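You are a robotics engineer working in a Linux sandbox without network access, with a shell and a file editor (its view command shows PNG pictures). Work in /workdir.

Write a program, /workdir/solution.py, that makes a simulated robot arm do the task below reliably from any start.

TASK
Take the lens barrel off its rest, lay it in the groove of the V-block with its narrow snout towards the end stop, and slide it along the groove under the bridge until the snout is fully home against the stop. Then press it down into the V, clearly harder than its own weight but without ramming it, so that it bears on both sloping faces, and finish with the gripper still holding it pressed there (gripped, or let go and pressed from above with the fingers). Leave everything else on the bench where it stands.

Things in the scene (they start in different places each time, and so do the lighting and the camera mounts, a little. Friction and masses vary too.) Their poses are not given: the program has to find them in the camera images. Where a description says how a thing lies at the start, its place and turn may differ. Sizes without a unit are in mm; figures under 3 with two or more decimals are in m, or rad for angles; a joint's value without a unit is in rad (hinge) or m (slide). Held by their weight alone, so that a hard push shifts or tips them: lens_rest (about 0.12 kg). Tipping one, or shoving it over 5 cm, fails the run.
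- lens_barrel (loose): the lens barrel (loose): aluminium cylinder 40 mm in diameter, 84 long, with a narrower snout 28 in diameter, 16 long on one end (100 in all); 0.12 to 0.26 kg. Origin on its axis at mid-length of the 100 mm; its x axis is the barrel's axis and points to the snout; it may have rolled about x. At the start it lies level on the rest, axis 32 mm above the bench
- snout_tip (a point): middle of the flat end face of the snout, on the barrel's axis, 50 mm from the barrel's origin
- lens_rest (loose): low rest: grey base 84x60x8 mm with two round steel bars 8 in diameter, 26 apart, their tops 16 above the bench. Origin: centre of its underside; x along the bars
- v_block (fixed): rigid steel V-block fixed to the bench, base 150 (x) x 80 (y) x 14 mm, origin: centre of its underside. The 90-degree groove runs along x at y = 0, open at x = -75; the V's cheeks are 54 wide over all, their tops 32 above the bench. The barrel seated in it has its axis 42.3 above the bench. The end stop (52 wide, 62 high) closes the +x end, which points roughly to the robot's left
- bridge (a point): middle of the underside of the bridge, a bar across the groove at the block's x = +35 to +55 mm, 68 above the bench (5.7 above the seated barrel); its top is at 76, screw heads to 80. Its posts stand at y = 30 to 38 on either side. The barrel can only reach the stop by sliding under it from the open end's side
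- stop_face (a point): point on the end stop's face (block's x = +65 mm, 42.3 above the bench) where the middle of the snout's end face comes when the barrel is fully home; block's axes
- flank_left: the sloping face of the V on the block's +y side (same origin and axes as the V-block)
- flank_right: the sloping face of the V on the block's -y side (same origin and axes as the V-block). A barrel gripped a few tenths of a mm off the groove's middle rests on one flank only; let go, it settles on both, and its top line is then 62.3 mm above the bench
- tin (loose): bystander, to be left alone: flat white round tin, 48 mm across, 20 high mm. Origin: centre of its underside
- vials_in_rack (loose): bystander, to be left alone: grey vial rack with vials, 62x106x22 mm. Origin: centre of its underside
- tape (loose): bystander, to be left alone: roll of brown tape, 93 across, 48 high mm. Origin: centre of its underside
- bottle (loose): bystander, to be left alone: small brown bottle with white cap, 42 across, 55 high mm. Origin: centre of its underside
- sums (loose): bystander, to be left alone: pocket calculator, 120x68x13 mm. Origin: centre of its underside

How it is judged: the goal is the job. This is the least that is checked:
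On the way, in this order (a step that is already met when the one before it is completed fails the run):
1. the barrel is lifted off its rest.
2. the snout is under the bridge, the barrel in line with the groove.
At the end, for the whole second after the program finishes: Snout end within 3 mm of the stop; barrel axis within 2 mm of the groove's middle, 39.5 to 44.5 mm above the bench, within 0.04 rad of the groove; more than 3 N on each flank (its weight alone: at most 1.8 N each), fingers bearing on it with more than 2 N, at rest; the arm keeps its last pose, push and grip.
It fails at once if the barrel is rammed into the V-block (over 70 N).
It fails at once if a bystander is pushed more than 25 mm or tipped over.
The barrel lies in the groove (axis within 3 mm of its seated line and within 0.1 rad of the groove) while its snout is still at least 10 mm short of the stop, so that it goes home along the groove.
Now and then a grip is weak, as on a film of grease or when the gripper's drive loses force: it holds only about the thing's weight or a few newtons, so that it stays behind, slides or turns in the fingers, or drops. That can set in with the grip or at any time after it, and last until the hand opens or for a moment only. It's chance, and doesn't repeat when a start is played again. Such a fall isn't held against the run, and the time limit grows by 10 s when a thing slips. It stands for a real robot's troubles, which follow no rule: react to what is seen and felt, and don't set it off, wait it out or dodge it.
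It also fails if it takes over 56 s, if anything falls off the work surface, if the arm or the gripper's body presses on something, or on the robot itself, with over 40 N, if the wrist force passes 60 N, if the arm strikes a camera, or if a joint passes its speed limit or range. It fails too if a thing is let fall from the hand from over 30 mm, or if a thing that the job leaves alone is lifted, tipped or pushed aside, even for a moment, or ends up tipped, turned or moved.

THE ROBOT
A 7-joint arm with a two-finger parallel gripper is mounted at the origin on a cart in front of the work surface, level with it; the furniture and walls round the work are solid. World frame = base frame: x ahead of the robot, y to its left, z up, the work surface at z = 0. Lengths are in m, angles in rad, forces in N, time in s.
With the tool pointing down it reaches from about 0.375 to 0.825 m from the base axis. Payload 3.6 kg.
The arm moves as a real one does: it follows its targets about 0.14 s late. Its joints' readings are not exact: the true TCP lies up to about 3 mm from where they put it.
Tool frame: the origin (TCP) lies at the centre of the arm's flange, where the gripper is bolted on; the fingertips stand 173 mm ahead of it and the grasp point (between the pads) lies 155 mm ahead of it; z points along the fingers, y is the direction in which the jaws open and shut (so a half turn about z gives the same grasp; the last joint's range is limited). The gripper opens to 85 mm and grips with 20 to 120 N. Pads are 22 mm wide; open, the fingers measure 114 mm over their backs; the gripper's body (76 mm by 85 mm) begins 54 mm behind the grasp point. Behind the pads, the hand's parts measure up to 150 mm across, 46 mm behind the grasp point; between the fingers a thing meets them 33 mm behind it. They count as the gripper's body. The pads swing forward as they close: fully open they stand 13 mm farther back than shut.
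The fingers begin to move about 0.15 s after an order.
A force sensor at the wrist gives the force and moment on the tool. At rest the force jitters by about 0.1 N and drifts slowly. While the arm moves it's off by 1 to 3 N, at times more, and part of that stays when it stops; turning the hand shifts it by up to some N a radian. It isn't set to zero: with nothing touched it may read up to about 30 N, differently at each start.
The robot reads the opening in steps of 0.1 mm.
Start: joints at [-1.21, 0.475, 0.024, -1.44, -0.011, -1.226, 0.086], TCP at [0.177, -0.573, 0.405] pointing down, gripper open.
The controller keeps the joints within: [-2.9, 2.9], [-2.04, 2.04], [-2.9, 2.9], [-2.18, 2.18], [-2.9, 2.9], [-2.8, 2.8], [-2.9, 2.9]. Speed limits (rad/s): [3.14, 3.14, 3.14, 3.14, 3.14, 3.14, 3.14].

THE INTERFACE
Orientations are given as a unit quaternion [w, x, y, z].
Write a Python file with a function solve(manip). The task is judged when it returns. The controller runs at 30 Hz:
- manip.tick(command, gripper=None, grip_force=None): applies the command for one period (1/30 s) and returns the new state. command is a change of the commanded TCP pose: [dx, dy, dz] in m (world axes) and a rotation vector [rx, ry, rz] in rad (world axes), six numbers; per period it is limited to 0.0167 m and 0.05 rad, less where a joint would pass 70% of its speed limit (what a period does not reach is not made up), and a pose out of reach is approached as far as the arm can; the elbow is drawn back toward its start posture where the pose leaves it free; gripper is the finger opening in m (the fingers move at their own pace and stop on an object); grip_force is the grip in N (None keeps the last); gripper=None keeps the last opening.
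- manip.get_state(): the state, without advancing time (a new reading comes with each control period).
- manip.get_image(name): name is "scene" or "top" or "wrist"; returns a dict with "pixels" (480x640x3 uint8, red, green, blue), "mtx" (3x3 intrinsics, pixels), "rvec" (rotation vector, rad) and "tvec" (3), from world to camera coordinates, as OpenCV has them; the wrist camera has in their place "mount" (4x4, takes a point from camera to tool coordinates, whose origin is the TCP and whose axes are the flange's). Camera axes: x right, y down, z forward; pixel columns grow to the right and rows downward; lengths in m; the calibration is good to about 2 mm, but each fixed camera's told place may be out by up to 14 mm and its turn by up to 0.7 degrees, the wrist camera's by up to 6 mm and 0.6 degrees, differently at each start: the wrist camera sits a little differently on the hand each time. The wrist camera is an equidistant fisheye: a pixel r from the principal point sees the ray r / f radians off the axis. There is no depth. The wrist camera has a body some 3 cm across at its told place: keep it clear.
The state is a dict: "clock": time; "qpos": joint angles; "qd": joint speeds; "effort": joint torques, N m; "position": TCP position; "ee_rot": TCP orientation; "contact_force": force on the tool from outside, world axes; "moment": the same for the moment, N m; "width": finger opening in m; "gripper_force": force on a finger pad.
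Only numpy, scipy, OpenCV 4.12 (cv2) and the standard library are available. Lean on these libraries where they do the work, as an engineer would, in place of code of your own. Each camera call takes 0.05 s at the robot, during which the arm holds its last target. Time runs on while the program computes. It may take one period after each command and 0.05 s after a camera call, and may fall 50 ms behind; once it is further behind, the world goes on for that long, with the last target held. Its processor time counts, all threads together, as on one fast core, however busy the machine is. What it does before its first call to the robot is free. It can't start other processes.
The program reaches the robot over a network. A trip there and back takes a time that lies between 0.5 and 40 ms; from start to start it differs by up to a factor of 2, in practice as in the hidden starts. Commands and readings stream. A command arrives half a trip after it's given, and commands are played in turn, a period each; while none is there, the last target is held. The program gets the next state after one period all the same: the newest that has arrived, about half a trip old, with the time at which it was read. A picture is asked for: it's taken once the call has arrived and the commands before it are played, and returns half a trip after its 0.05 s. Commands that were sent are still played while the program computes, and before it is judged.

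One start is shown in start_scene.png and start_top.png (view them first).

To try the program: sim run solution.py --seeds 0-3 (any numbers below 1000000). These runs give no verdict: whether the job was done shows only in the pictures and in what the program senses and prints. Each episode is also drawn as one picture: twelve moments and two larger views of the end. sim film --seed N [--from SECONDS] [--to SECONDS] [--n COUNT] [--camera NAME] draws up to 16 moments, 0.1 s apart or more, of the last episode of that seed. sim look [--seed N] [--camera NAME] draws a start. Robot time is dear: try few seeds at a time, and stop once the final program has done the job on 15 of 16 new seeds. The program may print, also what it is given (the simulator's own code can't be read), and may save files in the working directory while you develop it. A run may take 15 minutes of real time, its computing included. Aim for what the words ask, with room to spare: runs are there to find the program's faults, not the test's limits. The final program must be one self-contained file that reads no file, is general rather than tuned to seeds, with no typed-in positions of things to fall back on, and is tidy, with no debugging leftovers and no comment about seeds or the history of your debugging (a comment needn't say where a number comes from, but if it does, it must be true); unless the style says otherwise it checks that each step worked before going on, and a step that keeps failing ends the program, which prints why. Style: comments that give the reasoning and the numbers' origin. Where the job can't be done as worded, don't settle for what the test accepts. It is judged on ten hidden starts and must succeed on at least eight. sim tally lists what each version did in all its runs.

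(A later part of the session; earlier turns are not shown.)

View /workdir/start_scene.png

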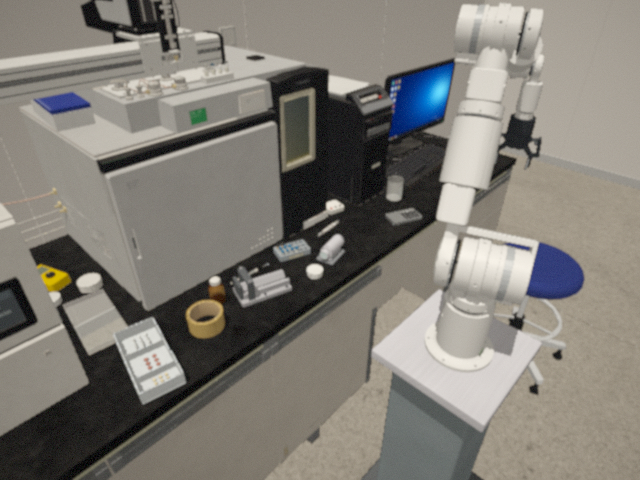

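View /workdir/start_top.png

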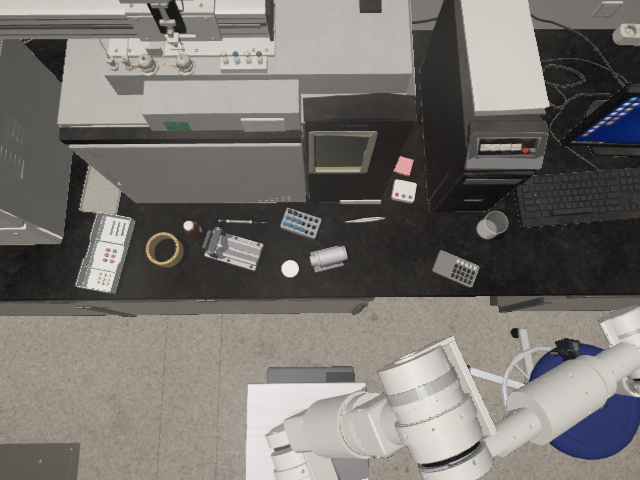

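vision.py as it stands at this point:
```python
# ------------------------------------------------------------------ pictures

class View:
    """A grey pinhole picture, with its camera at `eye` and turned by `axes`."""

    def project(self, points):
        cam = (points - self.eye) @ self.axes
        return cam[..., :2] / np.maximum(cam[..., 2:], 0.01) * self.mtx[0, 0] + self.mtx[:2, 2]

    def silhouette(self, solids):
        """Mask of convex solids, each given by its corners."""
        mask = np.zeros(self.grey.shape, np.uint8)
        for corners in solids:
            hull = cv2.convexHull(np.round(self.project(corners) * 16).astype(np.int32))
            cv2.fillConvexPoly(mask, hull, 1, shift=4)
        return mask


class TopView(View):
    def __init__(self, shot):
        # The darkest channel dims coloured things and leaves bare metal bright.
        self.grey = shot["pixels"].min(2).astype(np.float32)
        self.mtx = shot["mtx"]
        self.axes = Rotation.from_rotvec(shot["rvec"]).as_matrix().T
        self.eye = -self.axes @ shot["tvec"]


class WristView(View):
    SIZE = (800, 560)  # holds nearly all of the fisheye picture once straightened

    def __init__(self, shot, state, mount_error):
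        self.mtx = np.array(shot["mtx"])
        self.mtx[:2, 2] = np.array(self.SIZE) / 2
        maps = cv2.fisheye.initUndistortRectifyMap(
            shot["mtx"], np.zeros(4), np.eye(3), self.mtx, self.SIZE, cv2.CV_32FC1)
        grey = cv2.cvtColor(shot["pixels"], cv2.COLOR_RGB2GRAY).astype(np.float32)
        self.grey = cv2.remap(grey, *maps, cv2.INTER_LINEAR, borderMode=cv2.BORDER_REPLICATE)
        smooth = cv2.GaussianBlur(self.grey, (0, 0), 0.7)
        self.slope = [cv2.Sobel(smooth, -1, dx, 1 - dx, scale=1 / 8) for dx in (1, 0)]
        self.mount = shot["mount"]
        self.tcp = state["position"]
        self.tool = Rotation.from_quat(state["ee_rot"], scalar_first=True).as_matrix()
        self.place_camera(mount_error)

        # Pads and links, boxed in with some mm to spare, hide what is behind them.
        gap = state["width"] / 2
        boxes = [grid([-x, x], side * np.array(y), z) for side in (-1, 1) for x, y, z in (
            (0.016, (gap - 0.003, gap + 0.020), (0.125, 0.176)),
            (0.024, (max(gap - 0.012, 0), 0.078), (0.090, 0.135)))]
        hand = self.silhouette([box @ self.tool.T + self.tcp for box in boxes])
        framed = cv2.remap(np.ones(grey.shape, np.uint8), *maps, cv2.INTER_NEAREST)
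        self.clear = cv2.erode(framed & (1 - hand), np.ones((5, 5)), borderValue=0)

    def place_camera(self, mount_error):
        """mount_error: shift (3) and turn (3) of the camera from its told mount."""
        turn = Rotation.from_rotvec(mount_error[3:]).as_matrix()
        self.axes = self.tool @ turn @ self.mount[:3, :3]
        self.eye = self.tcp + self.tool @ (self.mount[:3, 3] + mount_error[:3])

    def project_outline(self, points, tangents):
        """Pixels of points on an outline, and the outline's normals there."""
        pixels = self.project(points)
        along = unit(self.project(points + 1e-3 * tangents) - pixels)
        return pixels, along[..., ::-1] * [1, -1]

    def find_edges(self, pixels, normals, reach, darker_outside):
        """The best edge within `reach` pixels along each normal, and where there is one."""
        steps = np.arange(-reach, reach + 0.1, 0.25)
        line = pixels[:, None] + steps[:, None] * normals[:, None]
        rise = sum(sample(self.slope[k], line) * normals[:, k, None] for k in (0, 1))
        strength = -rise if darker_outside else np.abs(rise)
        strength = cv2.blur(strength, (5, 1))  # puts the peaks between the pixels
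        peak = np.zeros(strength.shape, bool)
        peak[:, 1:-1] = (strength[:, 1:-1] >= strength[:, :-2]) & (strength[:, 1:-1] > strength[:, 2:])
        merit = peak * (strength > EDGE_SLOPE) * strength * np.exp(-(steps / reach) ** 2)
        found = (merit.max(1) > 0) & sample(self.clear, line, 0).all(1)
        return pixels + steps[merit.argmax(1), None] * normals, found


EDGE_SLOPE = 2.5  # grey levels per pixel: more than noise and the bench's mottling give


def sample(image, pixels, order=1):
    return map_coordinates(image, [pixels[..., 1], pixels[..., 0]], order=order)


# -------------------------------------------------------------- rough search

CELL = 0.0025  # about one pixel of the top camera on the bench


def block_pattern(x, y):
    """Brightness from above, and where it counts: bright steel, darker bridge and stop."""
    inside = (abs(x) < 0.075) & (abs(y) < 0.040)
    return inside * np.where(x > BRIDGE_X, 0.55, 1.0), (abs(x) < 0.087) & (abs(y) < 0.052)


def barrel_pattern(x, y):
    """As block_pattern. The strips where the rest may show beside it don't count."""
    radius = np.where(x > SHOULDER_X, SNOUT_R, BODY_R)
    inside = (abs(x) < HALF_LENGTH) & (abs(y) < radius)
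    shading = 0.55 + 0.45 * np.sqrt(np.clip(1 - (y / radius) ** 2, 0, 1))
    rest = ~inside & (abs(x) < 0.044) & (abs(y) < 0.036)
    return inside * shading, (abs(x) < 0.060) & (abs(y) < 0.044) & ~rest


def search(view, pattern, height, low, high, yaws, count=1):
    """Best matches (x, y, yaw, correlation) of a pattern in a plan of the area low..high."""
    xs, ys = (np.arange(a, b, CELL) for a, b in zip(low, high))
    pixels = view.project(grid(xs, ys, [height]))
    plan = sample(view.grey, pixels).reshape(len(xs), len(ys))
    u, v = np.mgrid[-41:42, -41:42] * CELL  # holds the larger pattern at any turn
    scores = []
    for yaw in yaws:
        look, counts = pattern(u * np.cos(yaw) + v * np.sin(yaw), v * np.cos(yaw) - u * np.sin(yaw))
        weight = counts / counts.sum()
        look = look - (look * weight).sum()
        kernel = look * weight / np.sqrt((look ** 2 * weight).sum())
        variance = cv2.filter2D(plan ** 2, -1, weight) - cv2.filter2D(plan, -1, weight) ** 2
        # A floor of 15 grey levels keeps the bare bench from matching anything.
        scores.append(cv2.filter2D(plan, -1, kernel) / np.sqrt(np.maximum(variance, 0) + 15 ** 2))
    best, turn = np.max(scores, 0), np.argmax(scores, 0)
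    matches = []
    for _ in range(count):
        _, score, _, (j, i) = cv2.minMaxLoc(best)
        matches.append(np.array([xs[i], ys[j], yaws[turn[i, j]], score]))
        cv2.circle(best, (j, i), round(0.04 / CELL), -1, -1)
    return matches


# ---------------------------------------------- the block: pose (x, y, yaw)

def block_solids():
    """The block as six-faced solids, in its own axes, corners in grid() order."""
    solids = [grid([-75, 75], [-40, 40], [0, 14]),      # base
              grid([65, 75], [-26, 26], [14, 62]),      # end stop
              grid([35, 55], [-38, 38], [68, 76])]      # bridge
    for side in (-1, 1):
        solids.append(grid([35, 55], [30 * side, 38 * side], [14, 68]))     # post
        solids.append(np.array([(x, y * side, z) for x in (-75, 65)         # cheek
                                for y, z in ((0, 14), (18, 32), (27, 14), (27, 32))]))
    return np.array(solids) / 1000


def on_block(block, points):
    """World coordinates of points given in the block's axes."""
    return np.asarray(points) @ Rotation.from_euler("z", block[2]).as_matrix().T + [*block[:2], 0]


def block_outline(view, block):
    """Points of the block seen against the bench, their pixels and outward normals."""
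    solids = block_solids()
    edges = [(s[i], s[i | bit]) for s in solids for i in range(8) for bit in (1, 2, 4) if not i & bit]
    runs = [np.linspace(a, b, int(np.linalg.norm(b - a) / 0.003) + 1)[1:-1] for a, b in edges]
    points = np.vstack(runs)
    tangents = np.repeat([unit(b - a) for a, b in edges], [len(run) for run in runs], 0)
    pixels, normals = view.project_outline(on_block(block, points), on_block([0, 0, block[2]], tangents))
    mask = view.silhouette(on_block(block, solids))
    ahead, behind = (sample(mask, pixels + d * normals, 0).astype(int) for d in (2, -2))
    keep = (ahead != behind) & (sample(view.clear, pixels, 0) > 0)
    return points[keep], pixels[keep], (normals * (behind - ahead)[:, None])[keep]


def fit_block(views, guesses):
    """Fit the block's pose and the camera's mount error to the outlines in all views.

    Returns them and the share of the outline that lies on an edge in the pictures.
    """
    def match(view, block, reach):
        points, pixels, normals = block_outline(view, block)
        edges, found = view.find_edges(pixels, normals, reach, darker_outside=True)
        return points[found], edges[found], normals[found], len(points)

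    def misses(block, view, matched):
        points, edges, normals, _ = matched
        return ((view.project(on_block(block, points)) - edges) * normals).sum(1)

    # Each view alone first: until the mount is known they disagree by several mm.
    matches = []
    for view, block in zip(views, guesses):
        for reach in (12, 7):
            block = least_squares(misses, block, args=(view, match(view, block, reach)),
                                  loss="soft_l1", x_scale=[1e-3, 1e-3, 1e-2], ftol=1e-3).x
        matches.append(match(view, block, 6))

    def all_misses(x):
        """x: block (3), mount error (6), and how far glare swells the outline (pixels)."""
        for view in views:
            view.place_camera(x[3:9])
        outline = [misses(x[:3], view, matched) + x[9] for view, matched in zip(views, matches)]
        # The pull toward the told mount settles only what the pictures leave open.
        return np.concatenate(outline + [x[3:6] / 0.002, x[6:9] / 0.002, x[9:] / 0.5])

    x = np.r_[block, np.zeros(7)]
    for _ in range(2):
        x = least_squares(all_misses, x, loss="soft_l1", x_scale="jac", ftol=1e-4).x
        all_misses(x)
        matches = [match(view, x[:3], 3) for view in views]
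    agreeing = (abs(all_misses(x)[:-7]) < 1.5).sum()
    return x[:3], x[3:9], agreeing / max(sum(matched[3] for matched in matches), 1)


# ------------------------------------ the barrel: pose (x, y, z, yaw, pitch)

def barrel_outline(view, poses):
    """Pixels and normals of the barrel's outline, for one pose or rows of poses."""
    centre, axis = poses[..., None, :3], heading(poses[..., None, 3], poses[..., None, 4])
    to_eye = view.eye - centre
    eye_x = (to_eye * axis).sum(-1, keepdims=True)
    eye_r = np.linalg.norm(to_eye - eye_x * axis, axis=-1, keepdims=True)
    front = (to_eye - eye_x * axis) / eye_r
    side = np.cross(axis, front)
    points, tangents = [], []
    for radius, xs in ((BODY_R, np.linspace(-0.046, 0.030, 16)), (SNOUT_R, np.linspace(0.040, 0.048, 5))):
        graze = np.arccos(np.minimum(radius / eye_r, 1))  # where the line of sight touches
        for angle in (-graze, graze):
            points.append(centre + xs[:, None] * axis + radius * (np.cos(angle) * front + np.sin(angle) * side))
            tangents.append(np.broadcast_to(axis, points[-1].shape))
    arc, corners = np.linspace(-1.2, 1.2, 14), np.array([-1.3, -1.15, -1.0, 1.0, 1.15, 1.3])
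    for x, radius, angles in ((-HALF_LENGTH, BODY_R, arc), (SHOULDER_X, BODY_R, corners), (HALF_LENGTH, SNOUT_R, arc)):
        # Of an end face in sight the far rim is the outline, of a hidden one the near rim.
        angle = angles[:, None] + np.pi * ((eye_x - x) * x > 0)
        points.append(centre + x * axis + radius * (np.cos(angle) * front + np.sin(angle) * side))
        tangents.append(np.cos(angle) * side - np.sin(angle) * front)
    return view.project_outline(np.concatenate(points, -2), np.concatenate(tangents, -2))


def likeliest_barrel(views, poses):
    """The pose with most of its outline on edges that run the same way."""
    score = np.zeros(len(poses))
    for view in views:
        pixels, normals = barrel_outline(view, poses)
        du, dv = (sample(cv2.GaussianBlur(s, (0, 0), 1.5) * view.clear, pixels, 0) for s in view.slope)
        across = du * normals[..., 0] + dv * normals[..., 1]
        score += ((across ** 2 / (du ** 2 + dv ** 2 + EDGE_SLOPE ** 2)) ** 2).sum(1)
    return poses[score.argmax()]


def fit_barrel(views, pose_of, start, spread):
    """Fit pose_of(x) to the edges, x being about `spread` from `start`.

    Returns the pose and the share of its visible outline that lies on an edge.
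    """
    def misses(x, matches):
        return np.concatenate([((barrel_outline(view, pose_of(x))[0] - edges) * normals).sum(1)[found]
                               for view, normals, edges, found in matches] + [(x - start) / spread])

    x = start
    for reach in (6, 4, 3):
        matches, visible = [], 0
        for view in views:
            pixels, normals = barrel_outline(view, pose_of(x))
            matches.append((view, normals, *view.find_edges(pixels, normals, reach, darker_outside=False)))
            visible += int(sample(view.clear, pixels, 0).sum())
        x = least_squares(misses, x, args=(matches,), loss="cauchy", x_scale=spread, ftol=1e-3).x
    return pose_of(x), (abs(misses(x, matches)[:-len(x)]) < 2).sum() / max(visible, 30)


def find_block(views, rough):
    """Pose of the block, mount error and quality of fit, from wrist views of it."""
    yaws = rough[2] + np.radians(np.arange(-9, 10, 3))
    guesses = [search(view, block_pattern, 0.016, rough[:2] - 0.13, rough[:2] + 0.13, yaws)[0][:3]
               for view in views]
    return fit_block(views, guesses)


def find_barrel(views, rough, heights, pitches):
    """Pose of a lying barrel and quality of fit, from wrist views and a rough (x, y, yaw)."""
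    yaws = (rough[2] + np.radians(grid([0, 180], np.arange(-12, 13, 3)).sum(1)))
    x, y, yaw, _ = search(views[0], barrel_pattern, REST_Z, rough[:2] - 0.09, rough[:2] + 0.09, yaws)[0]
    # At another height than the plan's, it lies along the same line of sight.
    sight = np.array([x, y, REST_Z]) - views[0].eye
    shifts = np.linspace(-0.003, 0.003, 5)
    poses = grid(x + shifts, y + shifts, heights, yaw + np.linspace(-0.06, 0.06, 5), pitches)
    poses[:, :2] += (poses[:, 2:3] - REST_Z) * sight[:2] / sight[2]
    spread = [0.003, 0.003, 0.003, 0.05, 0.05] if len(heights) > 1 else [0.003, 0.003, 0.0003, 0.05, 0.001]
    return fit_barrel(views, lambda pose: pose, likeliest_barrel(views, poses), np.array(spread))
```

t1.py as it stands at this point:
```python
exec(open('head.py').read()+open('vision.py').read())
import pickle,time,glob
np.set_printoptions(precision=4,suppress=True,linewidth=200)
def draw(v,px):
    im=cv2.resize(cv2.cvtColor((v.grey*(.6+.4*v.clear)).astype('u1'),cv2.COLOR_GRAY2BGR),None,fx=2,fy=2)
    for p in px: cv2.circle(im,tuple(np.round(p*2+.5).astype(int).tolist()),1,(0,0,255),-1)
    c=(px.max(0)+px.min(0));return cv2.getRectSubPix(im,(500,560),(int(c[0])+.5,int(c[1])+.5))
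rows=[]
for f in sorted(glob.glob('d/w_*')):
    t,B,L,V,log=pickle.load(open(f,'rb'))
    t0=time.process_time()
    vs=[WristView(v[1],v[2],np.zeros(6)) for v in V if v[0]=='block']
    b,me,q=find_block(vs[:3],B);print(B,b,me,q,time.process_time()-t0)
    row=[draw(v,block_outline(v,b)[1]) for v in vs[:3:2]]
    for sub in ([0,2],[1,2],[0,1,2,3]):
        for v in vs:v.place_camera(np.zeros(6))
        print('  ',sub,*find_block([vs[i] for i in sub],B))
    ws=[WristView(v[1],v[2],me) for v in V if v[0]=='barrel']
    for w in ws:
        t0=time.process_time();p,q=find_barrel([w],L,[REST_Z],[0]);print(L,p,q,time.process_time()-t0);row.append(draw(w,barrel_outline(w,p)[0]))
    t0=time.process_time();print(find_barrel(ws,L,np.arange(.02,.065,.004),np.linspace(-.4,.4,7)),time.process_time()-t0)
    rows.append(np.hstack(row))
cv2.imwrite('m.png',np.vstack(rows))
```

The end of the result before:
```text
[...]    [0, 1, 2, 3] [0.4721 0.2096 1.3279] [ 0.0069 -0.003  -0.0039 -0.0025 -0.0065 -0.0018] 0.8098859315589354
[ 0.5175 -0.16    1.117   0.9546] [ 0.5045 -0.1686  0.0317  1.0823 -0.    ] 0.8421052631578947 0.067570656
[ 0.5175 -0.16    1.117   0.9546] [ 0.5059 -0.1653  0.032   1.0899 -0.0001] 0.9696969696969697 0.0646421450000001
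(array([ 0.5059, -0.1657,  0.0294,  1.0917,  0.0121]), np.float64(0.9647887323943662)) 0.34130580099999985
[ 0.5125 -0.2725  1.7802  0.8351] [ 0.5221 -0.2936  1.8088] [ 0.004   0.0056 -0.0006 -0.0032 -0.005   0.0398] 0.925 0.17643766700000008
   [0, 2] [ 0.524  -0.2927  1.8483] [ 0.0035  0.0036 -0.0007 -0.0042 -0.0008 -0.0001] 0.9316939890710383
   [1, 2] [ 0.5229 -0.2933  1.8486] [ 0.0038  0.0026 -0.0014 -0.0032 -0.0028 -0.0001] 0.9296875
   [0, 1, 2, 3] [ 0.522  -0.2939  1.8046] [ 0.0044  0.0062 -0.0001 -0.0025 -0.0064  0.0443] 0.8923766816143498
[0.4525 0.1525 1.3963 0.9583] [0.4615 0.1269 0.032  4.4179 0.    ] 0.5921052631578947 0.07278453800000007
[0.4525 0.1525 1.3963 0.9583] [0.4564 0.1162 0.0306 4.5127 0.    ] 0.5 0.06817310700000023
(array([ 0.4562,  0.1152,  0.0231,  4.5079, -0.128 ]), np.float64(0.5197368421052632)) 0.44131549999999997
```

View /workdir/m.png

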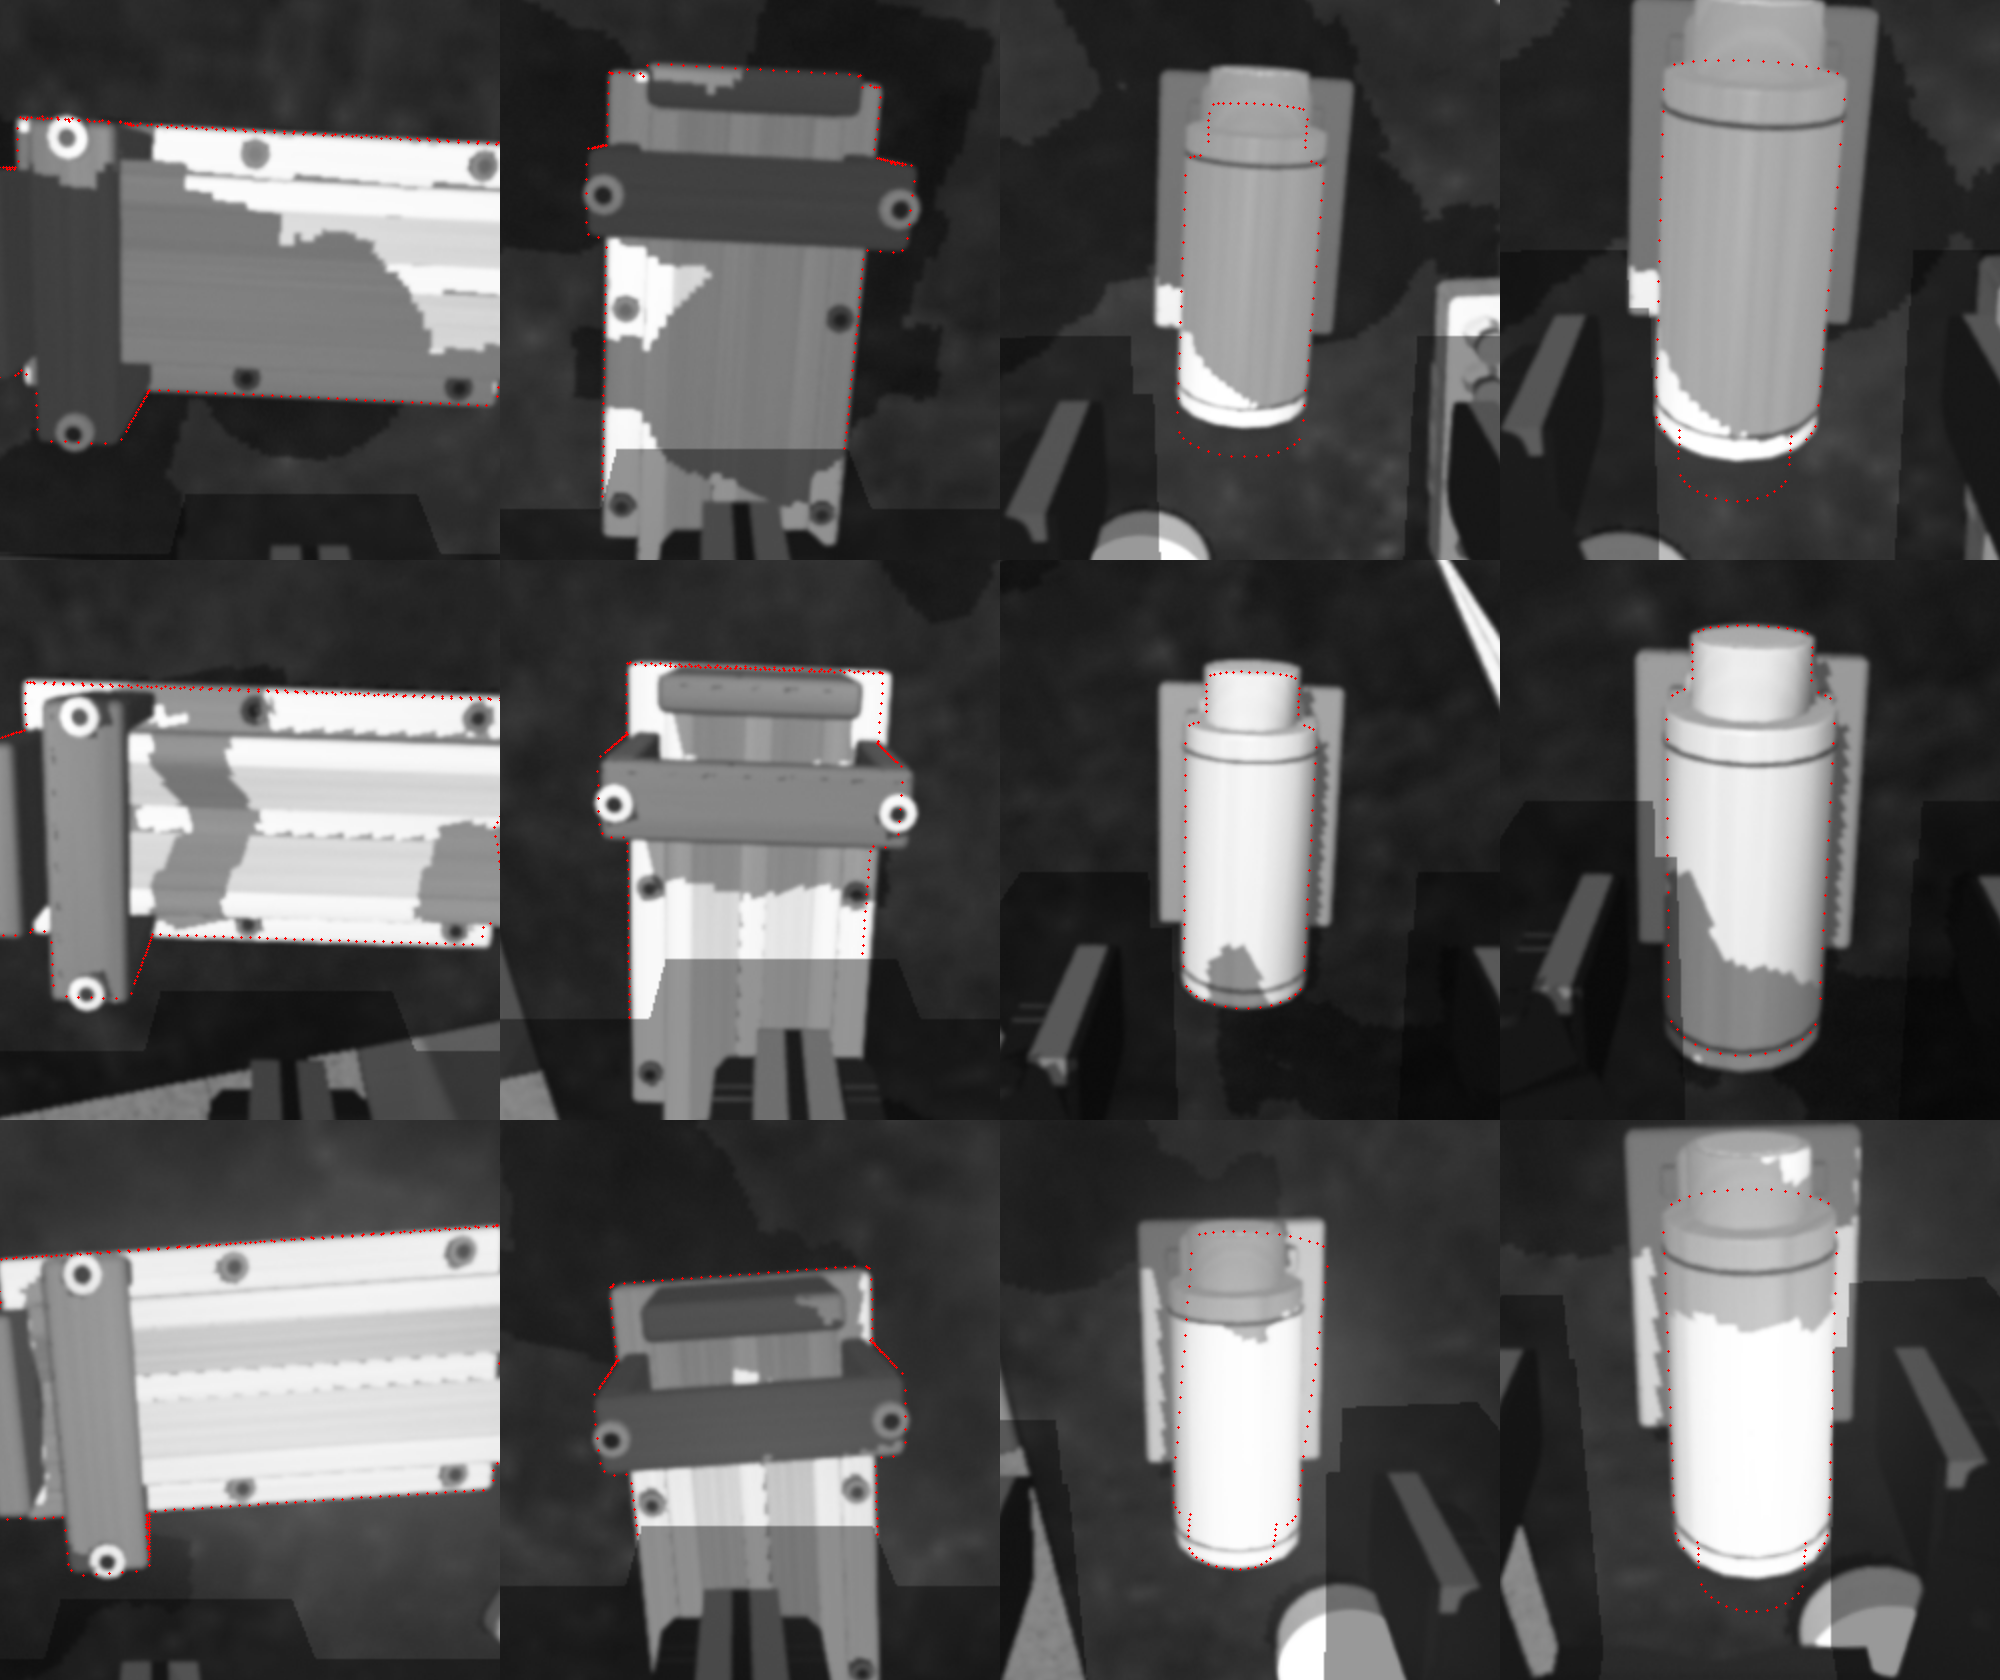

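```bash
cd /workdir; python3 - <<'E'
s=open('vision.py').read()
a=s.index('def fit_block'); b=s.index('# ------------------------------------ the barrel')
s=s[:a]+'''def likeliest_block(view, near, within):
    """The pose `within` that distance of `near` with most of its outline on edges."""
    points, _, normals = (part[::2] for part in block_outline(view, near))
    steps = np.arange(-within, within + 1e-4, 0.003)
    shifts = grid(steps, steps, [0])
    poses, scores = [], []
    for turn in np.linspace(-0.12, 0.12, 7):
        pose = near + [0, 0, turn]
        agreement = view.edge_agreement(view.project(on_block(pose, points) + shifts[:, None]), normals)
        scores.append((np.minimum(agreement, 0) ** 4).sum(1))  # darker outside
        poses.append(pose + shifts)
    return np.vstack(poses)[np.argmax(scores)]


def find_block(views, rough):
    """Fit the block's pose and the camera's mount error to its outline in all views.

    Returns them and the share of the outline that lies on an edge in the pictures.
    """
    def match(view, block, reach):
        points, pixels, normals = block_outline(view, block)
        edges, found = view.find_edges(pixels, normals, reach, darker_outside=True)
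        if found.sum() < 20:
            raise StepFailed("the V-block's outline is not in the wrist picture")
        return points[found], edges[found], normals[found], len(points)

    def misses(block, view, matched):
        points, edges, normals, _ = matched
        return ((view.project(on_block(block, points)) - edges) * normals).sum(1)

    # Each view alone first: until the mount is known they disagree by several mm. The top
    # camera may be 30 mm out (14 mm and 0.7 degrees), two wrist views 18 mm apart.
    block, within, matches = rough[:3], 0.036, []
    for view in views:
        block, within = likeliest_block(view, block, within), 0.021
        for reach in (7, 4):
            block = least_squares(misses, block, args=(view, match(view, block, reach)),
                                  loss="soft_l1", x_scale=[1e-3, 1e-3, 1e-2], ftol=1e-3).x
        matches.append(match(view, block, 4))

    def outline_misses(x):
        """x: block (3), mount error (6), and how far glare swells the outline (pixels)."""
        for view in views:
            view.place_camera(x[3:9])
        return np.concatenate([misses(x[:3], *pair) + x[9] for pair in zip(views, matches)])

    def cost(x):
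        # The pull toward the told mount settles only what the pictures leave open.
        return np.r_[soften(outline_misses(x)), x[3:9] / 0.002, x[9] / 0.5]

    x = np.r_[block, np.zeros(7)]
    for _ in range(2):
        x = least_squares(cost, x, x_scale="jac", ftol=1e-4).x
        outline_misses(x)
        matches = [match(view, x[:3], 3) for view in views]
    return x[:3], x[3:9], (abs(outline_misses(x)) < 1.5).sum() / sum(m[3] for m in matches)


'''+s[b:]
a=s.index('def likeliest_barrel')
s=s[:a]+'''def barrel_scores(views, poses):
    """For each pose, how much of its outline lies on edges that run the same way."""
    return sum((view.edge_agreement(*barrel_outline(view, poses)) ** 4).sum(1) for view in views)


def fit_barrel(views, pose_of, start, spread):
    """Fit pose_of(x) to the edges, x being about `spread` from `start`.

    Returns the pose and the share of its visible outline that lies on an edge.
    """
    def misses(x):
        return np.concatenate([((barrel_outline(view, pose_of(x))[0] - edges) * normals).sum(1)[found]
                               for view, normals, edges, found in matches])

    x = start
    for reach in (6, 4, 3):
        matches, visible = [], 0
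        for view in views:
            pixels, normals = barrel_outline(view, pose_of(x))
            matches.append((view, normals, *view.find_edges(pixels, normals, reach, darker_outside=False)))
            visible += int(sample(view.clear, pixels, 0).sum())
        x = least_squares(lambda x: np.r_[soften(misses(x)), (x - start) / spread], x,
                          x_scale=spread, ftol=1e-2).x
    # A pose that hides most of the outline must not pass on the few points left.
    return pose_of(x), (abs(misses(x)) < 2).sum() / max(visible, 40 * len(views))


def best_barrel(views, pose_of, trials, spread):
    """Fit from the few most promising rows of `trials` and keep the best fit."""
    starts = trials[np.argsort(-barrel_scores(views, pose_of(trials)))[:4]]
    return max((fit_barrel(views, pose_of, start, np.array(spread)) for start in starts),
               key=lambda fit: fit[1])


def find_barrel(views, rough, on_rest):
    """Pose of a lying barrel and quality of fit, from wrist views and a rough (x, y, yaw).

    Both directions of the snout are tried. Off the rest, height and pitch are free too.
    """
    eye, along = views[0].eye, heading(rough[2])

    def pose_of(x):
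        """x: shift along, shift across, height, yaw, pitch. Height follows the line of sight."""
        seen = np.r_[rough[:2], REST_Z] + x[..., :1] * along + x[..., 1:2] * np.cross(UP, along)
        centre = eye + (seen - eye) * (x[..., 2:3] - eye[2]) / (REST_Z - eye[2])
        return np.concatenate([centre, x[..., 3:]], -1)

    fits = []
    for yaw in (rough[2], rough[2] + np.pi):
        trials = grid(np.linspace(-0.015, 0.015, 13), np.linspace(-0.012, 0.012, 13), [REST_Z],
                      yaw + np.linspace(-0.15, 0.15, 7), [0])
        spread = [0.003, 0.003, 0.001, 0.05, 0.001]
        if not on_rest:
            level = trials[barrel_scores(views[:1], pose_of(trials)).argmax()]
            trials = level + grid(np.linspace(-0.006, 0.006, 5), [-0.002, 0, 0.002],
                                  np.linspace(-0.012, 0.024, 7), [-0.05, 0, 0.05], np.linspace(-0.45, 0.45, 7))
            spread = [0.003, 0.003, 0.005, 0.05, 0.1]
        fits.append(best_barrel(views, pose_of, trials, spread))
    return max(fits, key=lambda fit: fit[1])


def find_held_barrel(view, expected):
    """Pose and quality of fit of a barrel between the pads, which let it slide and pitch."""
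    along = heading(expected[3])

    def pose_of(x):
        """x: shift along, across and up, yaw and pitch, all from the expected pose."""
        return expected + np.concatenate([x[..., :3] @ [along, np.cross(UP, along), UP], x[..., 3:]], -1)

    spread = np.array([0.003, 0.001, 0.002, 0.01, 0.05])
    fit = fit_barrel([view], pose_of, np.zeros(5), spread)
    if fit[1] < 0.85:
        trials = grid(np.linspace(-0.024, 0.024, 25), [0], [-0.006, -0.003, 0], [0], np.linspace(-0.9, 0.9, 31))
        fit = max(fit, best_barrel([view], pose_of, trials, spread), key=lambda fit: fit[1])
    return fit


'''
s=s.replace('''        self.clear = cv2.erode(framed & (1 - hand), np.ones((5, 5)), borderValue=0)
''','''        self.clear = cv2.erode(framed & (1 - hand), np.ones((5, 5)), borderValue=0)

        # Edge directions, smeared over a search step and alike in light and shadow.
        du, dv = (cv2.GaussianBlur(slope, (0, 0), 1.5) for slope in self.slope)
        self.edge_normal = np.dstack([du, dv]) * (self.clear / np.sqrt(du ** 2 + dv ** 2 + EDGE_SLOPE ** 2))[..., None]
''')
s=s.replace('''    def find_edges(''','''    def edge_agreement(self, pixels, normals):
        """Near +1 or -1 where it gets brighter or darker along the normal, else near 0."""
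        at = np.clip(np.rint(pixels).astype(int), 0, np.array(self.SIZE) - 1)
        return (self.edge_normal[at[..., 1], at[..., 0]] * normals).sum(-1)

    def find_edges(''')
s=s.replace('''EDGE_SLOPE = 2.5  # grey levels per pixel: more than noise and the bench's mottling give


def sample(image, pixels, order=1):
    return map_coordinates(image, [pixels[..., 1], pixels[..., 0]], order=order)


''','')
s=s.replace('''class View:''','''EDGE_SLOPE = 2.5  # grey levels per pixel; anything fainter is taken for noise or texture


def sample(image, pixels, order=1):
    return map_coordinates(image, [pixels[..., 1], pixels[..., 0]], order=order)


def soften(misses):
    """Misses over a pixel count only linearly, so that shadow edges can't drag a fit."""
    return misses / (1 + misses ** 2) ** 0.25


class View:''',1)
open('vision.py','w').write(s)
t=open('t1.py').read().replace('[REST_Z],[0])','True)').replace('np.arange(.02,.065,.004),np.linspace(-.4,.4,7)','False').replace("    ws=[","    L[:2]+=b[:2]-B[:2]\n    ws=[")
open('t1.py','w').write(t)
E
OMP_NUM_THREADS=1 python3 t1.py
```

View /workdir/m.png

```text
[ 0.49   -0.175   1.6755  0.8286] [ 0.491  -0.1637  1.6235] [ 0.0002 -0.0009 -0.0013 -0.0015  0.0026  0.0013] 0.8904593639575972 0.26967575400000005
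   [0, 2] [ 0.4908 -0.1632  1.623 ] [ 0.0008 -0.0013 -0.0007 -0.0011  0.0001  0.0001] 0.9364303178484108
   [1, 2] [ 0.4913 -0.1638  1.6246] [ 0.0003 -0.001  -0.0007 -0.0013 -0.0002  0.0001] 0.9528619528619529
   [0, 1, 2, 3] [ 0.4911 -0.1639  1.6217] [ 0.0004 -0.0012 -0.0003 -0.003   0.0017  0.0022] 0.8959459459459459
[0.5085 0.1038 1.3963 0.9508] [0.5054 0.1002 0.0335 1.3371 0.    ] 0.9473684210526315 0.18091681999999998
[0.5085 0.1038 1.3963 0.9508] [ 0.5052  0.1005  0.0333  1.3358 -0.    ] 0.9473684210526315 0.18231240000000004
(array([0.5053, 0.1003, 0.0339, 1.3373, 0.0225]), np.float64(0.9605263157894737)) 0.4723614709999999
[0.4825 0.215  1.3614 0.8129] [0.472  0.2096 1.3267] [ 0.0052 -0.0019 -0.0045  0.0012 -0.0006 -0.0013] 0.830820770519263 0.28180966900000004
   [0, 2] [0.4714 0.2102 1.3249] [ 0.0041 -0.0027 -0.0031  0.001   0.0006  0.0002] 0.8418491484184915
   [1, 2] [0.4724 0.2101 1.3262] [ 0.0043 -0.0018 -0.0013  0.0008 -0.0007  0.0001] 0.8788732394366198
   [0, 1, 2, 3] [0.4721 0.2095 1.3265] [ 0.0048 -0.0026 -0.004  -0.0011  0.001  -0.0006] 0.7876884422110553
[ 0.507  -0.1654  1.117   0.9546] [ 0.5054 -0.1645  0.0325  1.0886 -0.    ] 0.881578947368421 0.17049078500000014
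[ 0.507  -0.1654  1.117   0.9546] [ 0.5049 -0.164   0.0332  1.0903 -0.0001] 0.8461538461538461 0.177635698
(array([ 0.5051, -0.1653,  0.0252,  1.0894, -0.033 ]), np.float64(0.9645390070921985)) 0.41844666099999994
[ 0.5125 -0.2725  1.7802  0.8351] [ 0.5225 -0.2924  1.8436] [ 0.0026  0.0035 -0.     -0.0017 -0.0019  0.0044] 0.8115384615384615 0.2505921259999999
   [0, 2] [ 0.524  -0.2927  1.8483] [ 0.0035  0.004  -0.0012 -0.0024 -0.0006 -0.0002] 0.9108108108108108
   [1, 2] [ 0.5229 -0.2932  1.8481] [ 0.0033  0.0029 -0.0011 -0.0021 -0.0011 -0.0002] 0.91796875
   [0, 1, 2, 3] [ 0.5227 -0.293   1.8413] [ 0.0033  0.0043  0.0028  0.0009 -0.0045  0.0074] 0.7247023809523809
[0.4625 0.1326 1.3963 0.9583] [0.4602 0.1322 0.0318 1.4254 0.0001] 0.881578947368421 0.1666984539999996
[0.4625 0.1326 1.3963 0.9583] [0.4604 0.132  0.0311 1.4126 0.    ] 0.8169014084507042 0.17857456899999935
(array([ 0.4607,  0.1318,  0.0299,  1.4058, -0.0378]), np.float64(0.8835616438356164)) 0.41667085000000004
```

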